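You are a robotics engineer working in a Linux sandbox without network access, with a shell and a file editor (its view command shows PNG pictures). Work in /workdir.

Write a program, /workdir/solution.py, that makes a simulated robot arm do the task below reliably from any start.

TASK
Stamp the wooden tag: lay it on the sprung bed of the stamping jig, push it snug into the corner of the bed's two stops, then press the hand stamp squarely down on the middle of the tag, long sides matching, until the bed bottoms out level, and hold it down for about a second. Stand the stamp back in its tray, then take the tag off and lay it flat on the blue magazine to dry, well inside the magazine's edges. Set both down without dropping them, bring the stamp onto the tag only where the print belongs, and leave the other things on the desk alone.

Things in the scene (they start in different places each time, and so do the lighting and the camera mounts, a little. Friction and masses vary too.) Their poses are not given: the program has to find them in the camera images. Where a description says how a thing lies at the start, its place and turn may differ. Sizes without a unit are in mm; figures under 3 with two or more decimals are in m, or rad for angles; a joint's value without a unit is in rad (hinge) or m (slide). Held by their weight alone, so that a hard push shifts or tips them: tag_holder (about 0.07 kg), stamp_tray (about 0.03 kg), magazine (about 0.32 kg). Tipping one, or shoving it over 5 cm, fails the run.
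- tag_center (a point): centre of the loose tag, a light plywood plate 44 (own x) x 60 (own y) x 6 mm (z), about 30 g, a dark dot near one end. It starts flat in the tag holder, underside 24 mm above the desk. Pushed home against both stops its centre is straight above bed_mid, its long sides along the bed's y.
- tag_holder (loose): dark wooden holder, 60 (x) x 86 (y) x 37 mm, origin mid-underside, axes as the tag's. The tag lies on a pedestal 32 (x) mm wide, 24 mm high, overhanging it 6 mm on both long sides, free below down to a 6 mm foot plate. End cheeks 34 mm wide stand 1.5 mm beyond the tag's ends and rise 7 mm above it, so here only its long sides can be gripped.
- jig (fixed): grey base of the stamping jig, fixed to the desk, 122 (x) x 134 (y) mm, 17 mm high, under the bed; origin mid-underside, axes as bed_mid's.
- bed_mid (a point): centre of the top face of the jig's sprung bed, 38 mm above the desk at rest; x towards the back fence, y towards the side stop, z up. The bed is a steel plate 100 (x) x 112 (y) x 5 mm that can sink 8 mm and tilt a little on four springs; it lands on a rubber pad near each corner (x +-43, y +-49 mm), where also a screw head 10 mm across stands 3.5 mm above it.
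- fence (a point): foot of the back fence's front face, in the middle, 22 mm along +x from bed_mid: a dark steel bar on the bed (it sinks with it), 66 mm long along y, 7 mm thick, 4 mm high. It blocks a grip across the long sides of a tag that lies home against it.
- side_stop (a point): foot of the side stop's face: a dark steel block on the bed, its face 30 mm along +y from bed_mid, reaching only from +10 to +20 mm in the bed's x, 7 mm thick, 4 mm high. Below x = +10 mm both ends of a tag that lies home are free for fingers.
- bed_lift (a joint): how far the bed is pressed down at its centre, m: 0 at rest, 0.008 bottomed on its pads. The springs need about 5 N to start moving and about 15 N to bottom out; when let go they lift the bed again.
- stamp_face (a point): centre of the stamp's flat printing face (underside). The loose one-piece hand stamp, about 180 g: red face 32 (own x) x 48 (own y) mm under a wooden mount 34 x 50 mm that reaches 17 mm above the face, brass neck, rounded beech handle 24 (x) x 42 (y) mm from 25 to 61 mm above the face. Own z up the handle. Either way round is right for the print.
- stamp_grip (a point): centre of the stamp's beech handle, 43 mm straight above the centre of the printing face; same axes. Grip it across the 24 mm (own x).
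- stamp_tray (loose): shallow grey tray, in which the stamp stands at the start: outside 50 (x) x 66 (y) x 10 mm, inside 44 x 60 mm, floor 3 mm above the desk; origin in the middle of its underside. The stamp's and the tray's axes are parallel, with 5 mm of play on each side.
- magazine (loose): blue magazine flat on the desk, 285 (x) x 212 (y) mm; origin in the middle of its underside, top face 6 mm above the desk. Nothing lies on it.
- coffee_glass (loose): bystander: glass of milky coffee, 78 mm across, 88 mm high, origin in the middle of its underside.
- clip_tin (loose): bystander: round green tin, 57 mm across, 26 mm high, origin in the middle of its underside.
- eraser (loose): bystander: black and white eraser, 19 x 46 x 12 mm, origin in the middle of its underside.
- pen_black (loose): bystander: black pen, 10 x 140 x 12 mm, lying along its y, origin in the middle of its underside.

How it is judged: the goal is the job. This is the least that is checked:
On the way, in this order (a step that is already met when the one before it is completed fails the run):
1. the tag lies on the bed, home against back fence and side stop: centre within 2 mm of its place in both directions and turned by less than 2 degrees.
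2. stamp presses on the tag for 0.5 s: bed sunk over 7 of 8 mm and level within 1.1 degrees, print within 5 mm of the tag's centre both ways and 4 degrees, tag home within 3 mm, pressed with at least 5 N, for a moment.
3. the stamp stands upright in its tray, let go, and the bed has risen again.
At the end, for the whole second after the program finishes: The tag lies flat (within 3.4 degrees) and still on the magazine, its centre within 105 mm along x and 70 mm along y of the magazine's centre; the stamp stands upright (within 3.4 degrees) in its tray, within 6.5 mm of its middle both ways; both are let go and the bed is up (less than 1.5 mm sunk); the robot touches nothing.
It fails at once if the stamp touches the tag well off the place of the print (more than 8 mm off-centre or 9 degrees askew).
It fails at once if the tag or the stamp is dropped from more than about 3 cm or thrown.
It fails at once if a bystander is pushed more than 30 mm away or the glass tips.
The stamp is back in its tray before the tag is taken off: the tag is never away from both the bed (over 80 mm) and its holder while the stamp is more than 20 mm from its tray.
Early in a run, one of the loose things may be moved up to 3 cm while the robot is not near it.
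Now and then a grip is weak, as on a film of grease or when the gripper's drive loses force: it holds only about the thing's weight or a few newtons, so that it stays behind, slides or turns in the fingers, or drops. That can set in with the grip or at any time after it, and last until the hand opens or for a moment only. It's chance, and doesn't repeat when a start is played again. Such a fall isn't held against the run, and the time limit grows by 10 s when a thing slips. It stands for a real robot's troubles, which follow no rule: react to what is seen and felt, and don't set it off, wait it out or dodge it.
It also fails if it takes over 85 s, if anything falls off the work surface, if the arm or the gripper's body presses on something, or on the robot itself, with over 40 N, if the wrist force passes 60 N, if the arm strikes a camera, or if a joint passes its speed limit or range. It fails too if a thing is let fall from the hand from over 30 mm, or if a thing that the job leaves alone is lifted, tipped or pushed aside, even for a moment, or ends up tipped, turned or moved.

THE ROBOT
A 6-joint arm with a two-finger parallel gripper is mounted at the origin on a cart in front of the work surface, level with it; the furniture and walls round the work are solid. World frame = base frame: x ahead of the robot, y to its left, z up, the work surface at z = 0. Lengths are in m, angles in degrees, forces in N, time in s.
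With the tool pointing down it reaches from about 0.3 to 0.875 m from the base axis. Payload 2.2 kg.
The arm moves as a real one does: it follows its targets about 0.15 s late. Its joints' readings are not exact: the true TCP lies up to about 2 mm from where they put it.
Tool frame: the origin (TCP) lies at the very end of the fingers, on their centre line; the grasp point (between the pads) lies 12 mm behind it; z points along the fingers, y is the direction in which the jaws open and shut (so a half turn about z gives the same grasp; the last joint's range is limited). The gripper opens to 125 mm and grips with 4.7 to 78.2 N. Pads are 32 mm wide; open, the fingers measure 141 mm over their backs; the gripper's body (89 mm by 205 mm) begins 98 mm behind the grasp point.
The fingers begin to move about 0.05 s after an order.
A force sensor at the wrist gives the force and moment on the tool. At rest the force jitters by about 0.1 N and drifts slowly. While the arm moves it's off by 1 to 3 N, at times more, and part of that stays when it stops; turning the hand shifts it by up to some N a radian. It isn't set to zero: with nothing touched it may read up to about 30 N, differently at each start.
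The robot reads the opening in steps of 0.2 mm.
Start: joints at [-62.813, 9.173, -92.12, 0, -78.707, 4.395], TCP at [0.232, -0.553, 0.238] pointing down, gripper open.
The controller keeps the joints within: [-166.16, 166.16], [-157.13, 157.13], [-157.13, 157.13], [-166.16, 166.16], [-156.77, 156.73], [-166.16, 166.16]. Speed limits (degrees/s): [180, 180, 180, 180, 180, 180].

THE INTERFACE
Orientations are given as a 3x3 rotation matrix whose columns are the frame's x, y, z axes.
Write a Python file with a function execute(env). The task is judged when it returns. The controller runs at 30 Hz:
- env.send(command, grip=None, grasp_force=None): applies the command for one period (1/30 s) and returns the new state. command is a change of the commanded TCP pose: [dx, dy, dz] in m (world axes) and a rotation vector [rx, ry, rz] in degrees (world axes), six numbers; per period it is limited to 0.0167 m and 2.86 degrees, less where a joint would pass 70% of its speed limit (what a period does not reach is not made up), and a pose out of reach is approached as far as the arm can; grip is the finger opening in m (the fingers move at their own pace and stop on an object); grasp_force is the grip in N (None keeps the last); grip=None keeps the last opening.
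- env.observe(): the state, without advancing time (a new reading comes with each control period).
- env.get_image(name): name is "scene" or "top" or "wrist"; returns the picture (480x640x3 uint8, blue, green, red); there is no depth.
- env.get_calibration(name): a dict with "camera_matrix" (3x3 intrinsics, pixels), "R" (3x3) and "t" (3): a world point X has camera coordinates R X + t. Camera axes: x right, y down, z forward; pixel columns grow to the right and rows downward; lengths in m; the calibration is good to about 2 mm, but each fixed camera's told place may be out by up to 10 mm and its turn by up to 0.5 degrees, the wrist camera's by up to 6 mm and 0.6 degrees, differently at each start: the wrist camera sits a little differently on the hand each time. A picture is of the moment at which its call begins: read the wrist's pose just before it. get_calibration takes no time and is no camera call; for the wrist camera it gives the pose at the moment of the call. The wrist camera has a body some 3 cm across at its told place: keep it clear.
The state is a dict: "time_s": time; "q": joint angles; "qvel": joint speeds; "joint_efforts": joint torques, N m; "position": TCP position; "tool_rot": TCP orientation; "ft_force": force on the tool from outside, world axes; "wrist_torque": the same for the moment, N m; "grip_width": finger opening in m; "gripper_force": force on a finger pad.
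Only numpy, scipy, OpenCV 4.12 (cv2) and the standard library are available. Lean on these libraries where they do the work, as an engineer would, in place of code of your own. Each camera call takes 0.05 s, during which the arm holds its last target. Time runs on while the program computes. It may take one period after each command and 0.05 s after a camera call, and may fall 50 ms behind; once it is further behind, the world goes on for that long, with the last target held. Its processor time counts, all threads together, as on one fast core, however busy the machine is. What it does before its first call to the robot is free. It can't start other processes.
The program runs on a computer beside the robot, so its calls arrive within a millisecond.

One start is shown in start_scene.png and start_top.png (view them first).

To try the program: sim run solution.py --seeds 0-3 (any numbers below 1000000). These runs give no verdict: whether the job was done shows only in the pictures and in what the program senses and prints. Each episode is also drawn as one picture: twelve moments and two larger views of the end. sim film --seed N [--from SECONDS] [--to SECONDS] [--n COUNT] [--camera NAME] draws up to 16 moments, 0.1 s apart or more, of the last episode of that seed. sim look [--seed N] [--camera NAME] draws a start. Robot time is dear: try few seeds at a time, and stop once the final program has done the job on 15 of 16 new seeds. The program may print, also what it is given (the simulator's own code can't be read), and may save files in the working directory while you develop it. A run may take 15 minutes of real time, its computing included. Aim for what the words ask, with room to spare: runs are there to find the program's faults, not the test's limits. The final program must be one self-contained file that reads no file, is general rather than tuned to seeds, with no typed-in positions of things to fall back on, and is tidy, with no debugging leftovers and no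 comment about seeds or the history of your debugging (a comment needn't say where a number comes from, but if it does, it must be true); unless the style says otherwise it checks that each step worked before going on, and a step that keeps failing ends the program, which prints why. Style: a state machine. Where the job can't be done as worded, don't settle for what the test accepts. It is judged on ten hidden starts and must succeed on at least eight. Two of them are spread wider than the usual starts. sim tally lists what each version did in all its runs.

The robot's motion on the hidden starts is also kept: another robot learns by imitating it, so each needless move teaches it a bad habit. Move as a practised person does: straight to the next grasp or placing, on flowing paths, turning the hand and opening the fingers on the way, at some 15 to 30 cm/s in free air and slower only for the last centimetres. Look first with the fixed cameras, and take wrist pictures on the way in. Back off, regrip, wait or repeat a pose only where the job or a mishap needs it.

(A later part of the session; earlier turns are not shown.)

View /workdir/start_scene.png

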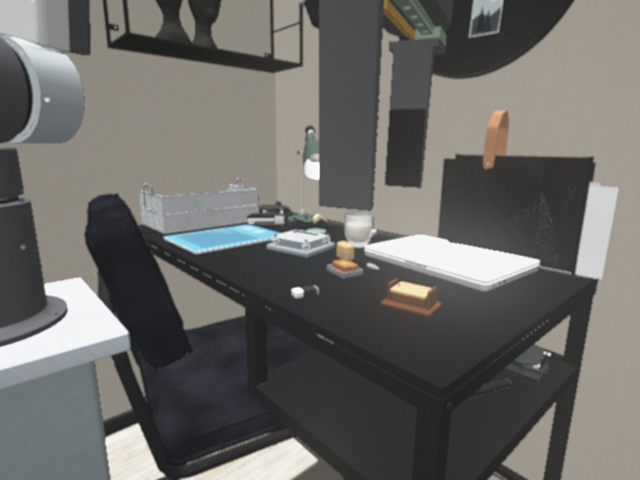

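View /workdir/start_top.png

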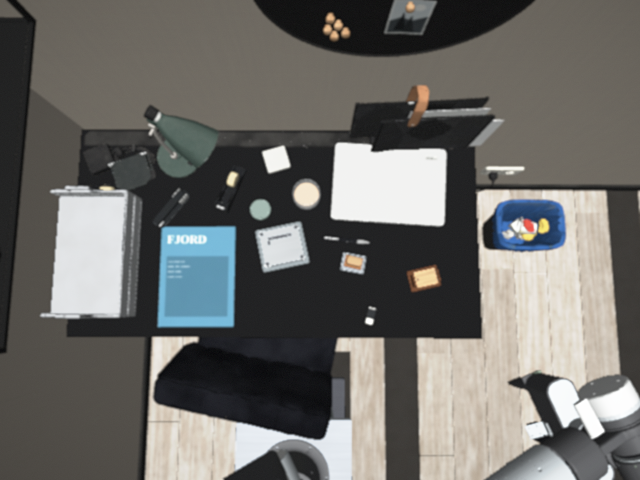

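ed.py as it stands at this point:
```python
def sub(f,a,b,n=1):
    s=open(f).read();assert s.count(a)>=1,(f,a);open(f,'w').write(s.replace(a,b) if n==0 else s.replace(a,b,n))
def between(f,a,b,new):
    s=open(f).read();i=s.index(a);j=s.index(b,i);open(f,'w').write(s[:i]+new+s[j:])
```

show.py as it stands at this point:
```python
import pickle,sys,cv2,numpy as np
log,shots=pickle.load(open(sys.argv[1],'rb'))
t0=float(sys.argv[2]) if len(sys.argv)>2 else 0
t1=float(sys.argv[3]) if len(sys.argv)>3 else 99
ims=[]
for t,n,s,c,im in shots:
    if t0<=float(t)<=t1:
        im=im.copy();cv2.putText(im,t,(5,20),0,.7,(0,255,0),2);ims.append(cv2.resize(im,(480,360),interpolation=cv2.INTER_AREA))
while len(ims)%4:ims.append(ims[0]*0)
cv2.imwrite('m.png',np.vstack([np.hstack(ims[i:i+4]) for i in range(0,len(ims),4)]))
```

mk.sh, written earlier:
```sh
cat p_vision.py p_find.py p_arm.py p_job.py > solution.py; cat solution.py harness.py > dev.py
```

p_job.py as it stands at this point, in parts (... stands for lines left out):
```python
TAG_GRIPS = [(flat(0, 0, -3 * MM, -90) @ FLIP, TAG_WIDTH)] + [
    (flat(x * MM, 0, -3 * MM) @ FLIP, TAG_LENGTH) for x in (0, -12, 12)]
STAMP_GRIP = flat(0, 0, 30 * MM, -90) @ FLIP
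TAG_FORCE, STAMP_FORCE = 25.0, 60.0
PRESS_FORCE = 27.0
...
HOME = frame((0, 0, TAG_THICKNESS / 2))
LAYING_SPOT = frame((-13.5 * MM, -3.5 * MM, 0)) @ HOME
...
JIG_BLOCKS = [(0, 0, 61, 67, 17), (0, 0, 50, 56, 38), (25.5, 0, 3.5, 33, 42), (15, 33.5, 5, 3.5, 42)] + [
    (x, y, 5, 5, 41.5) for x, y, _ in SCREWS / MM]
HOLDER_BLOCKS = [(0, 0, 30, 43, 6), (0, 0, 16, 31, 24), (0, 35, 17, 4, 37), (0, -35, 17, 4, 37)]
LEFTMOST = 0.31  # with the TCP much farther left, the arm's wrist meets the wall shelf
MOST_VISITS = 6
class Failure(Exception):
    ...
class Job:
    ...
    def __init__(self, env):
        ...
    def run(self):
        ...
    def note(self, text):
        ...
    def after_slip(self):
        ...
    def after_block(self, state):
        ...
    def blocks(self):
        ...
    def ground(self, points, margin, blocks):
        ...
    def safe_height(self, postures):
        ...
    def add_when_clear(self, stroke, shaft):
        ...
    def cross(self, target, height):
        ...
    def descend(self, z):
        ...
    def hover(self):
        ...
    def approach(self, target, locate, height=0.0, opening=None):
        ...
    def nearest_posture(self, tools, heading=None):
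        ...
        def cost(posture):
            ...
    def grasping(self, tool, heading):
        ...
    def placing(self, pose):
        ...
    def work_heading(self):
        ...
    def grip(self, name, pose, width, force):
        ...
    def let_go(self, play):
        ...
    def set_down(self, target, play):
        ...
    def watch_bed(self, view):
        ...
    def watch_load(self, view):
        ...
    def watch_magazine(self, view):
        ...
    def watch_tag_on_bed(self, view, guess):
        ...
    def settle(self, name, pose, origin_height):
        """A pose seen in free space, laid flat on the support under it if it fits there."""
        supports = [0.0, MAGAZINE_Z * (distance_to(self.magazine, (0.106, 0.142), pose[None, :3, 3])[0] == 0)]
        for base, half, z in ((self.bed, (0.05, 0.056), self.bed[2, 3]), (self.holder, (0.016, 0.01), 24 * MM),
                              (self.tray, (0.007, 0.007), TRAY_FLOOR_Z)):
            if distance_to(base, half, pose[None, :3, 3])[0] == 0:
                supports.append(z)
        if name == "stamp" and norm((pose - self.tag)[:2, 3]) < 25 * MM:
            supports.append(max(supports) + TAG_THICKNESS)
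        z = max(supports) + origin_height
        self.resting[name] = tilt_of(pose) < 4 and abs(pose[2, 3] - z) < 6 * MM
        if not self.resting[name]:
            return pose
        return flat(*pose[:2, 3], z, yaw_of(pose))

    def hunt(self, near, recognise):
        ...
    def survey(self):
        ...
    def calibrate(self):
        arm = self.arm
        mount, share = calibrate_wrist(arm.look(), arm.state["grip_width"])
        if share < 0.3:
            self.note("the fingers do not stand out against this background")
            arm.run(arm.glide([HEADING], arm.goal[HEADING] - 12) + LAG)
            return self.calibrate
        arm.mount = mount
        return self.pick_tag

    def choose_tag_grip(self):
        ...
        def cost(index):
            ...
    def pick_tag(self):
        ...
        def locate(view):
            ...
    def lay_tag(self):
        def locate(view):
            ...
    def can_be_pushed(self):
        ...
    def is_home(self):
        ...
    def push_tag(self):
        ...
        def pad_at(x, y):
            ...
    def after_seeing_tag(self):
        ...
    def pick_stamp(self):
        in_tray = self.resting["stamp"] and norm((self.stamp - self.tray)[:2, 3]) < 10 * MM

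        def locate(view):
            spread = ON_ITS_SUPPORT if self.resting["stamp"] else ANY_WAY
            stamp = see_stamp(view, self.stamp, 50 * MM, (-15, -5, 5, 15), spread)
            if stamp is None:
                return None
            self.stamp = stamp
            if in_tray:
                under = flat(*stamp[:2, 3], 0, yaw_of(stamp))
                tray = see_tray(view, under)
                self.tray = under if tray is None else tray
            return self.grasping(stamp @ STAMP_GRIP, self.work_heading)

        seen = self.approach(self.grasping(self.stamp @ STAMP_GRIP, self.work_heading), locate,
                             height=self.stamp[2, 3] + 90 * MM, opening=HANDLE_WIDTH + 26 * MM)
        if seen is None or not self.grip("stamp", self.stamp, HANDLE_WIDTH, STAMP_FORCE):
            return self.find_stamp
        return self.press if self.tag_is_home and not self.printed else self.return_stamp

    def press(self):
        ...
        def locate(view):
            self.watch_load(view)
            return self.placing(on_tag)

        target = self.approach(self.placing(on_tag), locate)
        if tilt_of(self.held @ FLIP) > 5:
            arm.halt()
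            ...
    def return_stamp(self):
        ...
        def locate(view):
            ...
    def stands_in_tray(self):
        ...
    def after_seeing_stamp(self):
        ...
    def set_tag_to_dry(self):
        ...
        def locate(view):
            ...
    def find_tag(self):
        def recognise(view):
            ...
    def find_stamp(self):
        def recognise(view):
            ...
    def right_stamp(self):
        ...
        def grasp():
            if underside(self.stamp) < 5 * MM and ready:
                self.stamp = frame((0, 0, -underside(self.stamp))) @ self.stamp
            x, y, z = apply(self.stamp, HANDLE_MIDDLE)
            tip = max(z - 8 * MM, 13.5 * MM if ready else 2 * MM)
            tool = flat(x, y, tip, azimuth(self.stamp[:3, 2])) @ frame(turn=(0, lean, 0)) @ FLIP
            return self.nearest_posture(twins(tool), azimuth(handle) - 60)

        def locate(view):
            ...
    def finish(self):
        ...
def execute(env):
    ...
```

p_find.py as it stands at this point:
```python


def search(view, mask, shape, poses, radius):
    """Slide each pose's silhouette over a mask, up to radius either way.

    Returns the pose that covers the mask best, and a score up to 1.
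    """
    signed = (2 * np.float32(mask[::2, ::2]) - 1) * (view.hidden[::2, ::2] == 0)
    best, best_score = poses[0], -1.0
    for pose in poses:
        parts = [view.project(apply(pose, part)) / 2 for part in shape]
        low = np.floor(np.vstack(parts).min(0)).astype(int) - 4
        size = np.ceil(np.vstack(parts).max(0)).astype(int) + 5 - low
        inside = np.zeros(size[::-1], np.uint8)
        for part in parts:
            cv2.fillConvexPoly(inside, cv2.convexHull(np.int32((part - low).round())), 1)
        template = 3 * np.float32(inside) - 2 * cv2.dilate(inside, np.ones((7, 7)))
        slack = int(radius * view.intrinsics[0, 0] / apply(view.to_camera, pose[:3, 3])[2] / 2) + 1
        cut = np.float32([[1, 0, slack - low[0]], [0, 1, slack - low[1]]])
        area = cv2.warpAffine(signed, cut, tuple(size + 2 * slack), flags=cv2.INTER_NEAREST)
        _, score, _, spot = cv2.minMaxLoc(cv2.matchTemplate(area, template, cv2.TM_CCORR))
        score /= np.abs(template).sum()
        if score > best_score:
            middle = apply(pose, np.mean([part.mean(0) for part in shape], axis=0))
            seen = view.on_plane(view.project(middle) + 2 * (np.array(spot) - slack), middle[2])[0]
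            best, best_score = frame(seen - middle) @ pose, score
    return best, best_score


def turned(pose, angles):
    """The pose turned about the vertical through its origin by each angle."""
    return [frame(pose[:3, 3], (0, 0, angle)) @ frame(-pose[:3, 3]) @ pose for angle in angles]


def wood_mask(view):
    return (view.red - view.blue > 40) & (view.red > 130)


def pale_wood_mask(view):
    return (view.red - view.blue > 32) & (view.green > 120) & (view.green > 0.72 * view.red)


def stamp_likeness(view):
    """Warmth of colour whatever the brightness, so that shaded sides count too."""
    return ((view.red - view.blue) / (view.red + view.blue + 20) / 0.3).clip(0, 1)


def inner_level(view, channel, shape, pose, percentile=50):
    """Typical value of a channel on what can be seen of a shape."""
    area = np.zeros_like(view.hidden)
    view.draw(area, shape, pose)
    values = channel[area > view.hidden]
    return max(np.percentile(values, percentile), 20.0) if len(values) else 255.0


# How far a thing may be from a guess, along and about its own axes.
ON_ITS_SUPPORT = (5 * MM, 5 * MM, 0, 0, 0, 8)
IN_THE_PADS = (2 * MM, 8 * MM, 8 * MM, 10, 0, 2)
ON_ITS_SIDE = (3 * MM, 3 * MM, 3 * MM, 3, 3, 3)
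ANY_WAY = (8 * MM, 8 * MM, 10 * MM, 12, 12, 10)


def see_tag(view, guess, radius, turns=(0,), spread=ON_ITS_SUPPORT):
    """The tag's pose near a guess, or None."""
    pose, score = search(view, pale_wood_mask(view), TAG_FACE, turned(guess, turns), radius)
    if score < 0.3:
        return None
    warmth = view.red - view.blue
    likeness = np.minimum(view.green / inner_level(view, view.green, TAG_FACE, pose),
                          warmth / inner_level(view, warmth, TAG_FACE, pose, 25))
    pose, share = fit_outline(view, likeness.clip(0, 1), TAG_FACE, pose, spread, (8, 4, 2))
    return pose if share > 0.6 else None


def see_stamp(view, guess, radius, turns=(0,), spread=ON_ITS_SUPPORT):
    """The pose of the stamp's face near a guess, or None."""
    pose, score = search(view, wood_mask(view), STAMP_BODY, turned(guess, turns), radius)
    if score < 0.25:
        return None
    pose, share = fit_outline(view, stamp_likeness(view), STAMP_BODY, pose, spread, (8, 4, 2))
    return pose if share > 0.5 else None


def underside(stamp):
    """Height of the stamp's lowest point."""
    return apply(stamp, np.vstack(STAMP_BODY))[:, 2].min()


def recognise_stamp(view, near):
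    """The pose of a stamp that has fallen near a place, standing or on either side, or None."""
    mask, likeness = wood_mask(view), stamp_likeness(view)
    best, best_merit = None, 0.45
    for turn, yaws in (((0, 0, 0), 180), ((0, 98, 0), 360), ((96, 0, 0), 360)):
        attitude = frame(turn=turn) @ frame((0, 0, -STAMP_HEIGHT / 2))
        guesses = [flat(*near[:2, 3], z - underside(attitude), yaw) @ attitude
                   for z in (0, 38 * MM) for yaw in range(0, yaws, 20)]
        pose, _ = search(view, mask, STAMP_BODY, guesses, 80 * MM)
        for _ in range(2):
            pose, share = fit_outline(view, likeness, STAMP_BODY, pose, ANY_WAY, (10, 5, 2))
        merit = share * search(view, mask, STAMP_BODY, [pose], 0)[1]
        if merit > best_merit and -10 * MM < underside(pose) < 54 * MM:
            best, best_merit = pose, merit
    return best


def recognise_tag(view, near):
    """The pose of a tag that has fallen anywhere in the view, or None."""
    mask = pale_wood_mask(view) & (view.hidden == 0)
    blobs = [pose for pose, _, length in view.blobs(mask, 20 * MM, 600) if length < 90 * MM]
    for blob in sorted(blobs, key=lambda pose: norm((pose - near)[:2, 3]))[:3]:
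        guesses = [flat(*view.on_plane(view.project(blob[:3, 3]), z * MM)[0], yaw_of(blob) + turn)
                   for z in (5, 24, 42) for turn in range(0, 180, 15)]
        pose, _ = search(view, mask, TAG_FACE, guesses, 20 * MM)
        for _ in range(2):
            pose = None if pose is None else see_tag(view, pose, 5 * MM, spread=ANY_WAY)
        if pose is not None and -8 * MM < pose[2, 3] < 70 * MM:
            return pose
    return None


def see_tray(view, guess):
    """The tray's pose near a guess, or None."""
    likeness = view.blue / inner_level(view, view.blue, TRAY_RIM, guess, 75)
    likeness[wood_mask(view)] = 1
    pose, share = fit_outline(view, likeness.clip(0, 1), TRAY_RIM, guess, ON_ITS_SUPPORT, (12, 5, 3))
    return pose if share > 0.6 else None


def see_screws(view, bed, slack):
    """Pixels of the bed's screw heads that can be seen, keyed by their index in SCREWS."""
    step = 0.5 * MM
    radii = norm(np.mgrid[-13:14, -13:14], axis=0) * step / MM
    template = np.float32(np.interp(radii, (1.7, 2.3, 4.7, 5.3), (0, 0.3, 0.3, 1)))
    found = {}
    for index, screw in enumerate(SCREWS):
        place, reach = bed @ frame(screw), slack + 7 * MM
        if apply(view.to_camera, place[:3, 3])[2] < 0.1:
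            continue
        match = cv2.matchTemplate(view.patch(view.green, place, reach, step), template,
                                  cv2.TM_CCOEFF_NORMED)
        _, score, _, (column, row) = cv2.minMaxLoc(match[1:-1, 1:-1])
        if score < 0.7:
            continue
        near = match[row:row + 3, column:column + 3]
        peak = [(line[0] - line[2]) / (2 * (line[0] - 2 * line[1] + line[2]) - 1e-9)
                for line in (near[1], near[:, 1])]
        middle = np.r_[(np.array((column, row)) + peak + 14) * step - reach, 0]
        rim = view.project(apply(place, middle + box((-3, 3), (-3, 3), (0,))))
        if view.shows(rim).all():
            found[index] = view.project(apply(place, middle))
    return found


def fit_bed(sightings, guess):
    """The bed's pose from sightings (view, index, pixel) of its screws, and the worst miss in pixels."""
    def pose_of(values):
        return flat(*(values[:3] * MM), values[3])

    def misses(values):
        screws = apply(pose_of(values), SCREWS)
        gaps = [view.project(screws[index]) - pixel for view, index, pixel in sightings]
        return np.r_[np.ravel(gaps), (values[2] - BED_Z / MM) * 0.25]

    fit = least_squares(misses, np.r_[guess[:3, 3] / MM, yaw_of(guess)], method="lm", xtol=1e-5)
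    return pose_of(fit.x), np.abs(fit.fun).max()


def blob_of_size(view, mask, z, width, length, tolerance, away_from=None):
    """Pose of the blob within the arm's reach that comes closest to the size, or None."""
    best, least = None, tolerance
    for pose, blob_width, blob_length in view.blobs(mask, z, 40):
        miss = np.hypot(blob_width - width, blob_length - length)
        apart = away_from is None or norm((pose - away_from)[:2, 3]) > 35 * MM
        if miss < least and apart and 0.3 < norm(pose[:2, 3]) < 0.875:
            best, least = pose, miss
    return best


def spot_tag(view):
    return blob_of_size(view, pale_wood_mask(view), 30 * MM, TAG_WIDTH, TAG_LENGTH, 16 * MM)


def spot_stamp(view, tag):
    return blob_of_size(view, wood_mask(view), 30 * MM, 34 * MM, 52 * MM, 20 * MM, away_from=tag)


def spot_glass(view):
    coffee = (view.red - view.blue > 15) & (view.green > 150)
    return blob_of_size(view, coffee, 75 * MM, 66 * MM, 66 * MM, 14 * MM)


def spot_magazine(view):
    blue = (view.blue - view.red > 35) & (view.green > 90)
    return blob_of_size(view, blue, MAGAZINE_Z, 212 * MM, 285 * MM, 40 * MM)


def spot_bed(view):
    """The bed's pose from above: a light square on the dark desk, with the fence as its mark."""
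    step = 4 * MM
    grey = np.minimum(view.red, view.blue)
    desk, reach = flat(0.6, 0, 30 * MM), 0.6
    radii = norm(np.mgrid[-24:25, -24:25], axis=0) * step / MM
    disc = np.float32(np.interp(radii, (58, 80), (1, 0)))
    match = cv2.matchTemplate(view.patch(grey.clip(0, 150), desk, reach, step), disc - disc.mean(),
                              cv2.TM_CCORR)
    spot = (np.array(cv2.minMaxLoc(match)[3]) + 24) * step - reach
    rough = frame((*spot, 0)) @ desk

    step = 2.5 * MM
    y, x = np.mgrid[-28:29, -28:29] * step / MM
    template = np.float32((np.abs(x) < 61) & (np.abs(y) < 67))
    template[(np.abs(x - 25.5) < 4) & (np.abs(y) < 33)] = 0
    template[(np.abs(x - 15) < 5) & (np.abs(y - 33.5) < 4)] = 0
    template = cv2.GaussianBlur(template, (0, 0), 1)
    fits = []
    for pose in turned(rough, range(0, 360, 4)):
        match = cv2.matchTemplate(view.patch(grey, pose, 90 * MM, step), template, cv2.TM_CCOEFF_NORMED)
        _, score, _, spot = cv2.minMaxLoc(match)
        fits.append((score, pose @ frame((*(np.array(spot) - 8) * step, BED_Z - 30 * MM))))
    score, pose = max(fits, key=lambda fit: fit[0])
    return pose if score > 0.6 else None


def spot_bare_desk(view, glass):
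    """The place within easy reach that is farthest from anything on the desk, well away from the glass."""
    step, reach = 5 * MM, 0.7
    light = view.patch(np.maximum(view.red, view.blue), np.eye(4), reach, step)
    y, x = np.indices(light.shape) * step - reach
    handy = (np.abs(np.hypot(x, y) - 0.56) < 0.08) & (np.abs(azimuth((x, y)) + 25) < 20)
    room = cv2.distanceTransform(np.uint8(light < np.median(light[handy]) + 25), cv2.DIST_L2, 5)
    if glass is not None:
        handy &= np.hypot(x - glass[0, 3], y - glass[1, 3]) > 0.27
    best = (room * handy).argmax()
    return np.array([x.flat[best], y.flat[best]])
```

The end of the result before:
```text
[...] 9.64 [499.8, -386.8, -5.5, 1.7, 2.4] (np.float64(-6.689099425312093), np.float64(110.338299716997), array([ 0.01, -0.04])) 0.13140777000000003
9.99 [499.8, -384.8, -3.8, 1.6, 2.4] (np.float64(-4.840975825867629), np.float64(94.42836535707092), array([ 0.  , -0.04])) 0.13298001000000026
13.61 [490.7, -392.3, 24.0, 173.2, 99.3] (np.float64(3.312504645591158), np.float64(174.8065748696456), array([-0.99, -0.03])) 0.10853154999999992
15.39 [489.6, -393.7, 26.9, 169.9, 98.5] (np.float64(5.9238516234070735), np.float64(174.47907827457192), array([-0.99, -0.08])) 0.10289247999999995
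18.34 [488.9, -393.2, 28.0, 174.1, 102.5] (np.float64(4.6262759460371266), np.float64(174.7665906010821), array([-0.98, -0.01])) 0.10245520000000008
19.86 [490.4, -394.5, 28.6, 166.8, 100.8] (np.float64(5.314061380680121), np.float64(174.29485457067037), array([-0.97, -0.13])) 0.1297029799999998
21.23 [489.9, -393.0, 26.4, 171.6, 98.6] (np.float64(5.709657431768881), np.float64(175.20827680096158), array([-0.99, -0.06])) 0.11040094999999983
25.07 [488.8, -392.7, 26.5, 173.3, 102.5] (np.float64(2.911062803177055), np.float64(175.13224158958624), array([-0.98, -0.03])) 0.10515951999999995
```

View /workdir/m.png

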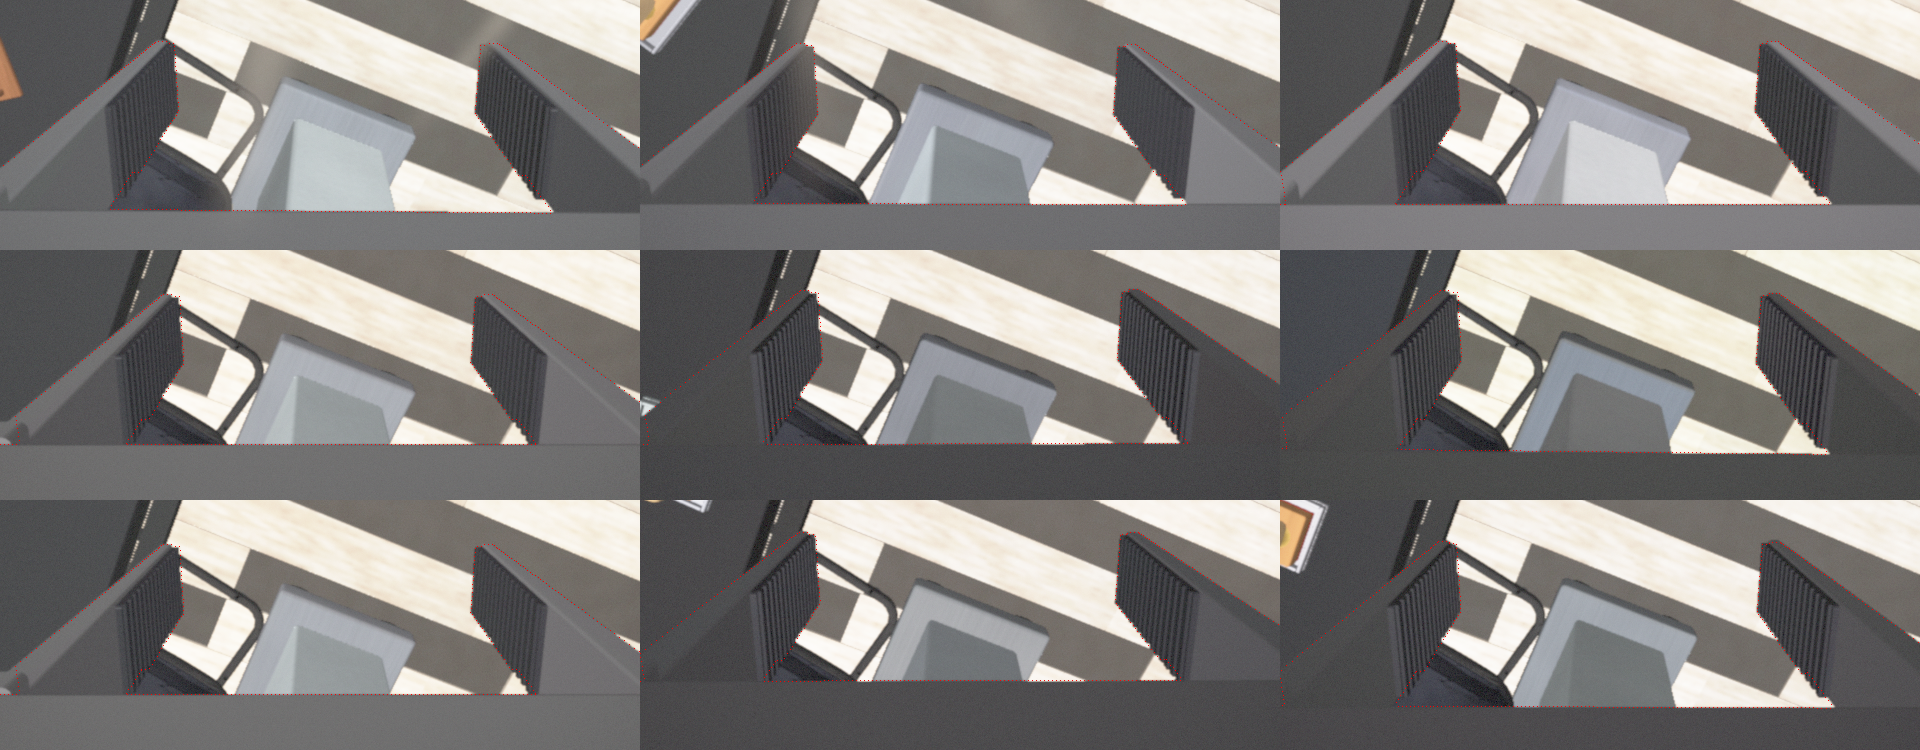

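```bash
cd /workdir; python3 - <<'E'
from ed import *
J='p_job.py'
sub(J,'if share < 0.3:','if share < 0.45:')
sub(J,'            if underside(self.stamp) < 5 * MM and ready:\n','            if ready:\n')
sub(J,'abs(pose[2, 3] - z) < 6 * MM','abs(pose[2, 3] - z) < (6 if name == "tag" else 13) * MM')
sub(J,'self.resting[name] = tilt_of(pose) < 4','self.resting[name] = tilt_of(pose) < 4.5')
sub('p_find.py','-10 * MM < underside(pose) < 54','-15 * MM < underside(pose) < 58')
E
sh mk.sh; cat dev.py faults.py > f2.py; cat >> f2.py <<'E'
_inject('press',[lambda j:(j.tray@flat(.009,.004,.010,8),.003),lambda j:(B(j,2,-3,6,2),.004)])
_inject('return_stamp',[None,lambda j:(B(j,0,0,6,0),.002)])
E
sim run f2.py --seeds 9-9
```

```text
seed 9: ran (51.43 s, 1.27 s of it while the program computed)
  peaks (forces smoothed over 0.04 s; joint_speed as a share of its limit): {'wrist_N': 8.87, 'joint_speed': 0.57}
  printed:
      0.0 s  survey
          magazine [540.0, 299.7, 6.0, -89.6, 0.0]
      0.1 s  calibrate
      0.1 s  pick_tag
          grip True err [ 1.  -0.5  1.3] held [-0.2, 0.0, -1.7, -90.0, 0.0] w 43.7
      3.6 s  lay_tag
          touch True 0.7 3.2N
          onbed True [-12.0, -3.4, 3.0, 0.1, 0.0] bed [525.6, 78.2, 37.2, -10.7, 0.0]
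      5.8 s  push_tag
          onbed True [0.2, -0.2, 3.0, -0.0, 0.0] bed [525.5, 78.2, 36.9, -10.7, 0.0]
      7.7 s  pick_stamp
          grip True err [ 0.7 -0.3  1.4] held [-0.3, 0.0, 31.4, -90.0, 0.0] w 23.8
     10.7 s  press
       DROP at [507.3, -383.2, 10.0, 9.9, 0.0]
     12.6 s  the stamp has slipped out of the fingers
     12.6 s  find_stamp
          settle [491.1, -392.0, 24.0, 173.7, 99.1] [491.1, -392.0, 24.0, 173.7, 99.1] {'tag': True, 'stamp': np.False_}
     13.7 s  right_stamp
          grip True err [ 1.8 -0.8  2.4] held [-40.1, 0.0, -15.0, -0.0, 102.6] w 41.8
          touch True 1.6 5.1N
     19.5 s  find_stamp
          settle [611.8, -185.3, 23.6, -110.9, 94.8] [611.8, -185.3, 23.6, -110.9, 94.8] {'tag': True, 'stamp': np.False_}
     20.5 s  right_stamp
          grip True err [ 1.1 -0.4  1.8] held [-32.7, 0.0, 27.6, -0.0, 52.3] w 41.6
          touch True 5.2 3.9N
     25.9 s  find_stamp
          settle [594.9, -227.4, 7.1, 68.3, 0.2] [594.9, -227.4, 0.0, 68.3, 0.0] {'tag': True, 'stamp': np.True_}
          tray False [101.6, 157.0, 0.0, 66.5, 0.0]
     27.6 s  pick_stamp
          grip True err [ 1.3 -0.5  1.7] held [-1.5, 0.0, 31.7, -90.0, 0.1] w 23.8
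     30.0 s  press
       DROP at [526.9, 74.8, 42.9, -8.7, 0.0]
     32.9 s  the stamp has slipped out of the fingers
     32.9 s  find_stamp
          settle [533.4, 80.1, 71.2, -19.3, 45.8] [533.4, 80.1, 71.2, -19.3, 45.8] {'tag': True, 'stamp': np.False_}
     35.7 s  right_stamp
          grip True err [ 0.8 -0.4  1.1] held [-28.3, 0.0, 25.5, -90.0, 41.1] w 25.0
          touch True 12.3 9.0N
     39.4 s  find_stamp
          settle [602.7, -205.3, 9.9, -8.6, 1.4] [602.7, -205.3, 0.0, -8.6, 0.0] {'tag': True, 'stamp': np.True_}
          tray False [110.2, 178.8, 0.0, -10.5, 0.0]
     40.3 s  pick_stamp
          grip True err [ 1.1 -0.3  1.8] held [-0.1, 0.0, 31.8, -90.0, 0.0] w 23.8
     41.4 s  return_stamp
     41.9 s  the stamp has slipped out of the fingers
     41.9 s  find_stamp
          settle [603.0, -205.5, 9.5, -8.0, 1.3] [603.0, -205.5, 0.0, -8.0, 0.0] {'tag': True, 'stamp': np.True_}
          tray False [110.5, 178.6, 0.0, -9.8, 0.0]
     43.1 s  pick_stamp
          grip True err [ 1.1 -0.2  1.6] held [-0.1, 0.0, 31.6, -90.0, 0.0] w 23.8
     44.2 s  return_stamp
       DROP at [525.5, 78.2, 42.9, -10.7, 0.0]
     47.1 s  the stamp has slipped out of the fingers
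     47.1 s  find_stamp
    Stopped: the stamp cannot be found
    d/r_015_3094.pkl
seed 9 drawn, picture: /workdir/pics/film_18_9.png
1 run
```

View /workdir/pics/film_18_9.png

```bash
cd /workdir; python3 show.py d/r_015* 19 60; python3 plot.py d/r_015* 41.2 41.95
```

View /workdir/m.png

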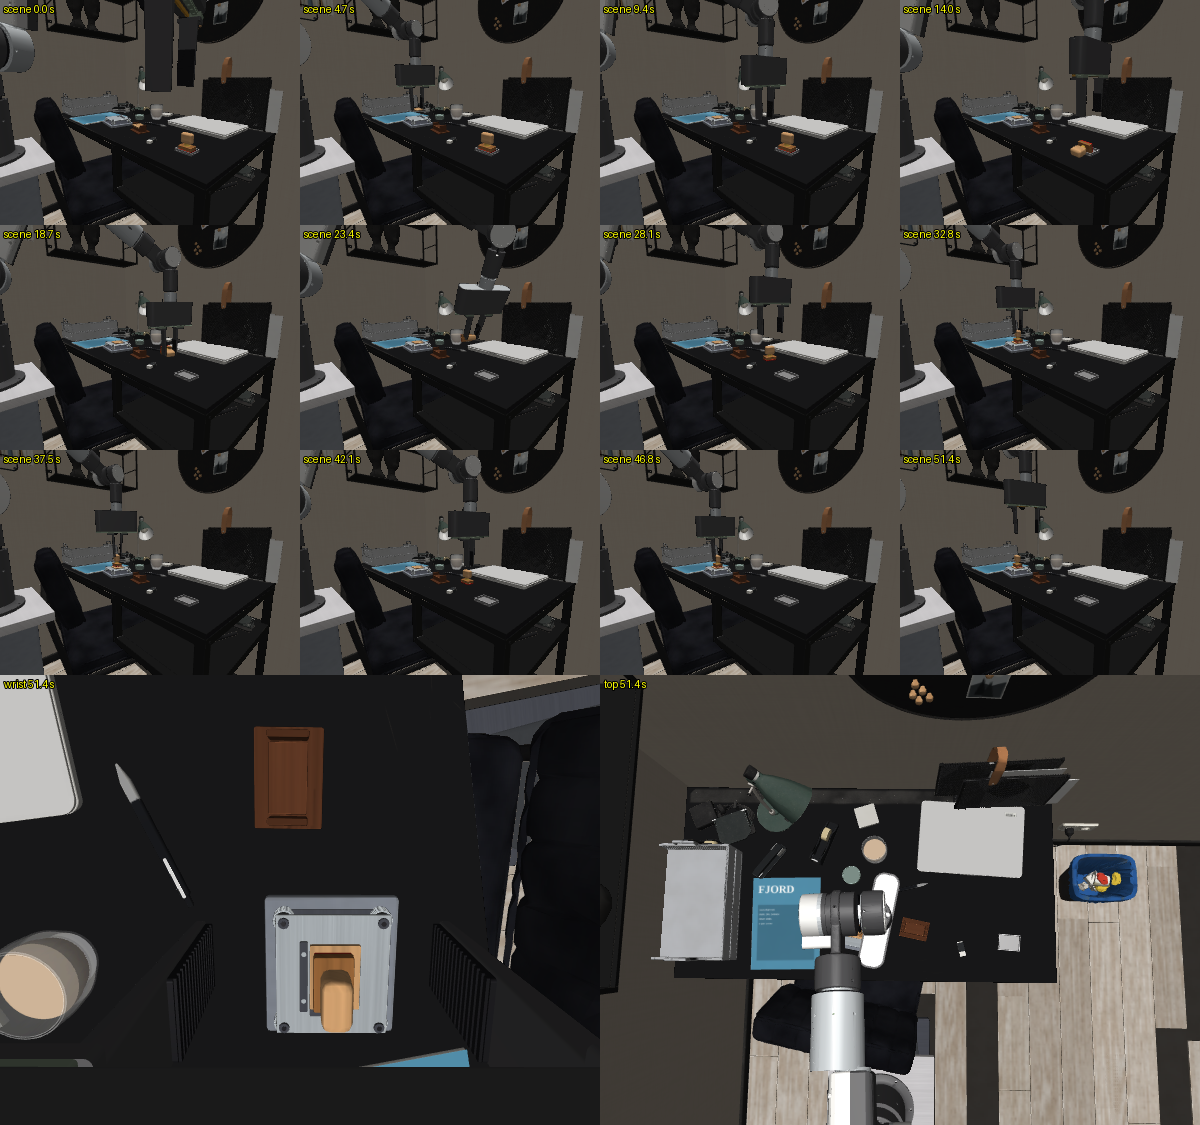

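```text
41.21 [ 603.4 -203.8   31.6] [-0.7  0.1 -1.6] [-0.5 -1.1  0.8] w 23.3 37.4 F 0.0
41.24 [ 604.  -204.    31.8] [-1.2  0.3 -1.8] [-0.4 -1.6  0.7] w 18.5 32.1 F 0.0
41.27 [ 604.1 -204.1   31.9] [-1.3  0.3 -1.9] [-0.2 -1.3  1.4] w 15.2 26.6 F 0.9
41.31 [ 603.8 -204.    31.9] [-1.1  0.2 -1.9] [-1.8 -1.3 -0.4] w 14.0 23.8 F 60.0
41.34 [ 603.9 -204.    31.8] [-1.1  0.3 -1.8] [-1.1 -1.1  1.7] w 14.0 23.8 F 60.0
41.38 [ 603.9 -204.    31.8] [-1.1  0.3 -1.8] [-1.2 -1.2  2. ] w 14.0 23.8 F 60.0
41.41 [ 603.9 -204.    31.8] [-1.1  0.3 -1.8] [-1.6 -0.8  2.4] w 14.0 23.8 F 60.0
41.44 [ 603.9 -204.    31.8] [-1.1  0.3 -1.8] [-1.6 -0.9  3.1] w 14.0 23.8 F 60.0
41.48 [ 604.  -204.    31.8] [-1.2  0.3 -1.2] [-1.3 -0.8  3.2] w 14.0 23.8 F 33.7
41.51 [ 603.9 -204.1   31.7] [-1.2  0.3  0.7] [-1.  -1.2  2.1] w 14.0 24.0 F 17.7
41.54 [ 604.  -204.1   31.6] [-1.2  0.3  3.6] [-0.7 -1.2  1.4] w 14.0 24.0 F 15.2
41.58 [ 603.9 -204.1   31.5] [-1.1  0.3  7.3] [-0.4 -1.6 -0.1] w 14.0 24.0 F 14.6
41.61 [ 603.8 -204.1   31.6] [-1.   0.3 11.4] [ 1.1 -1.9 -1.8] w 14.0 24.0 F 14.5
41.64 [ 602.7 -203.7   32.3] [ 0.1 -0.1 15.4] [ 0.5 -1.2 -2.6] w 14.0 24.0 F 14.4
41.67 [ 601.1 -203.3   34.1] [ 1.6 -0.5 18.5] [-0.7 -1.  -2.7] w 14.0 24.0 F 14.4
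41.71 [ 600.1 -203.    36.9] [ 2.7 -0.8 20.7] [-1.9 -2.1 -2.9] w 14.0 24.0 F 14.4
41.74 [ 599.8 -202.9   40.7] [ 2.7 -1.4 21.8] [-1.9 -1.8 -2.6] w 14.0 24.0 F 14.4
41.77 [ 600.1 -203.    45.5] [ 1.5 -2.9 21.7] [-1.4 -1.2 -1.3] w 14.0 24.0 F 14.4
41.81 [ 600.9 -203.2   50.9] [-0.7 -5.2 20.6] [-0.3 -0.4 -1.6] w 14.0 23.8 F 14.4
41.84 [ 601.8 -203.9   56.5] [-3.6 -7.9 18.7] [ 0.8 -0.7 -0.5] w 14.0 23.8 F 14.4
41.88 [ 602.3 -205.    62. ] [ -6.5 -11.1  16.1] [-0.3 -0.2  1.1] w 14.0 22.5 F 0.0
41.91 [ 602.4 -206.9   67.3] [ -9.4 -14.1  12.7] [ 0.5 -0.   1.6] w 14.0 18.1 F 0.0
41.94 [ 601.7 -209.6   72. ] [ -8.7 -11.4   8.7] [-0.2 -0.5  1.3] w 14.0 16.2 F 0.0
```

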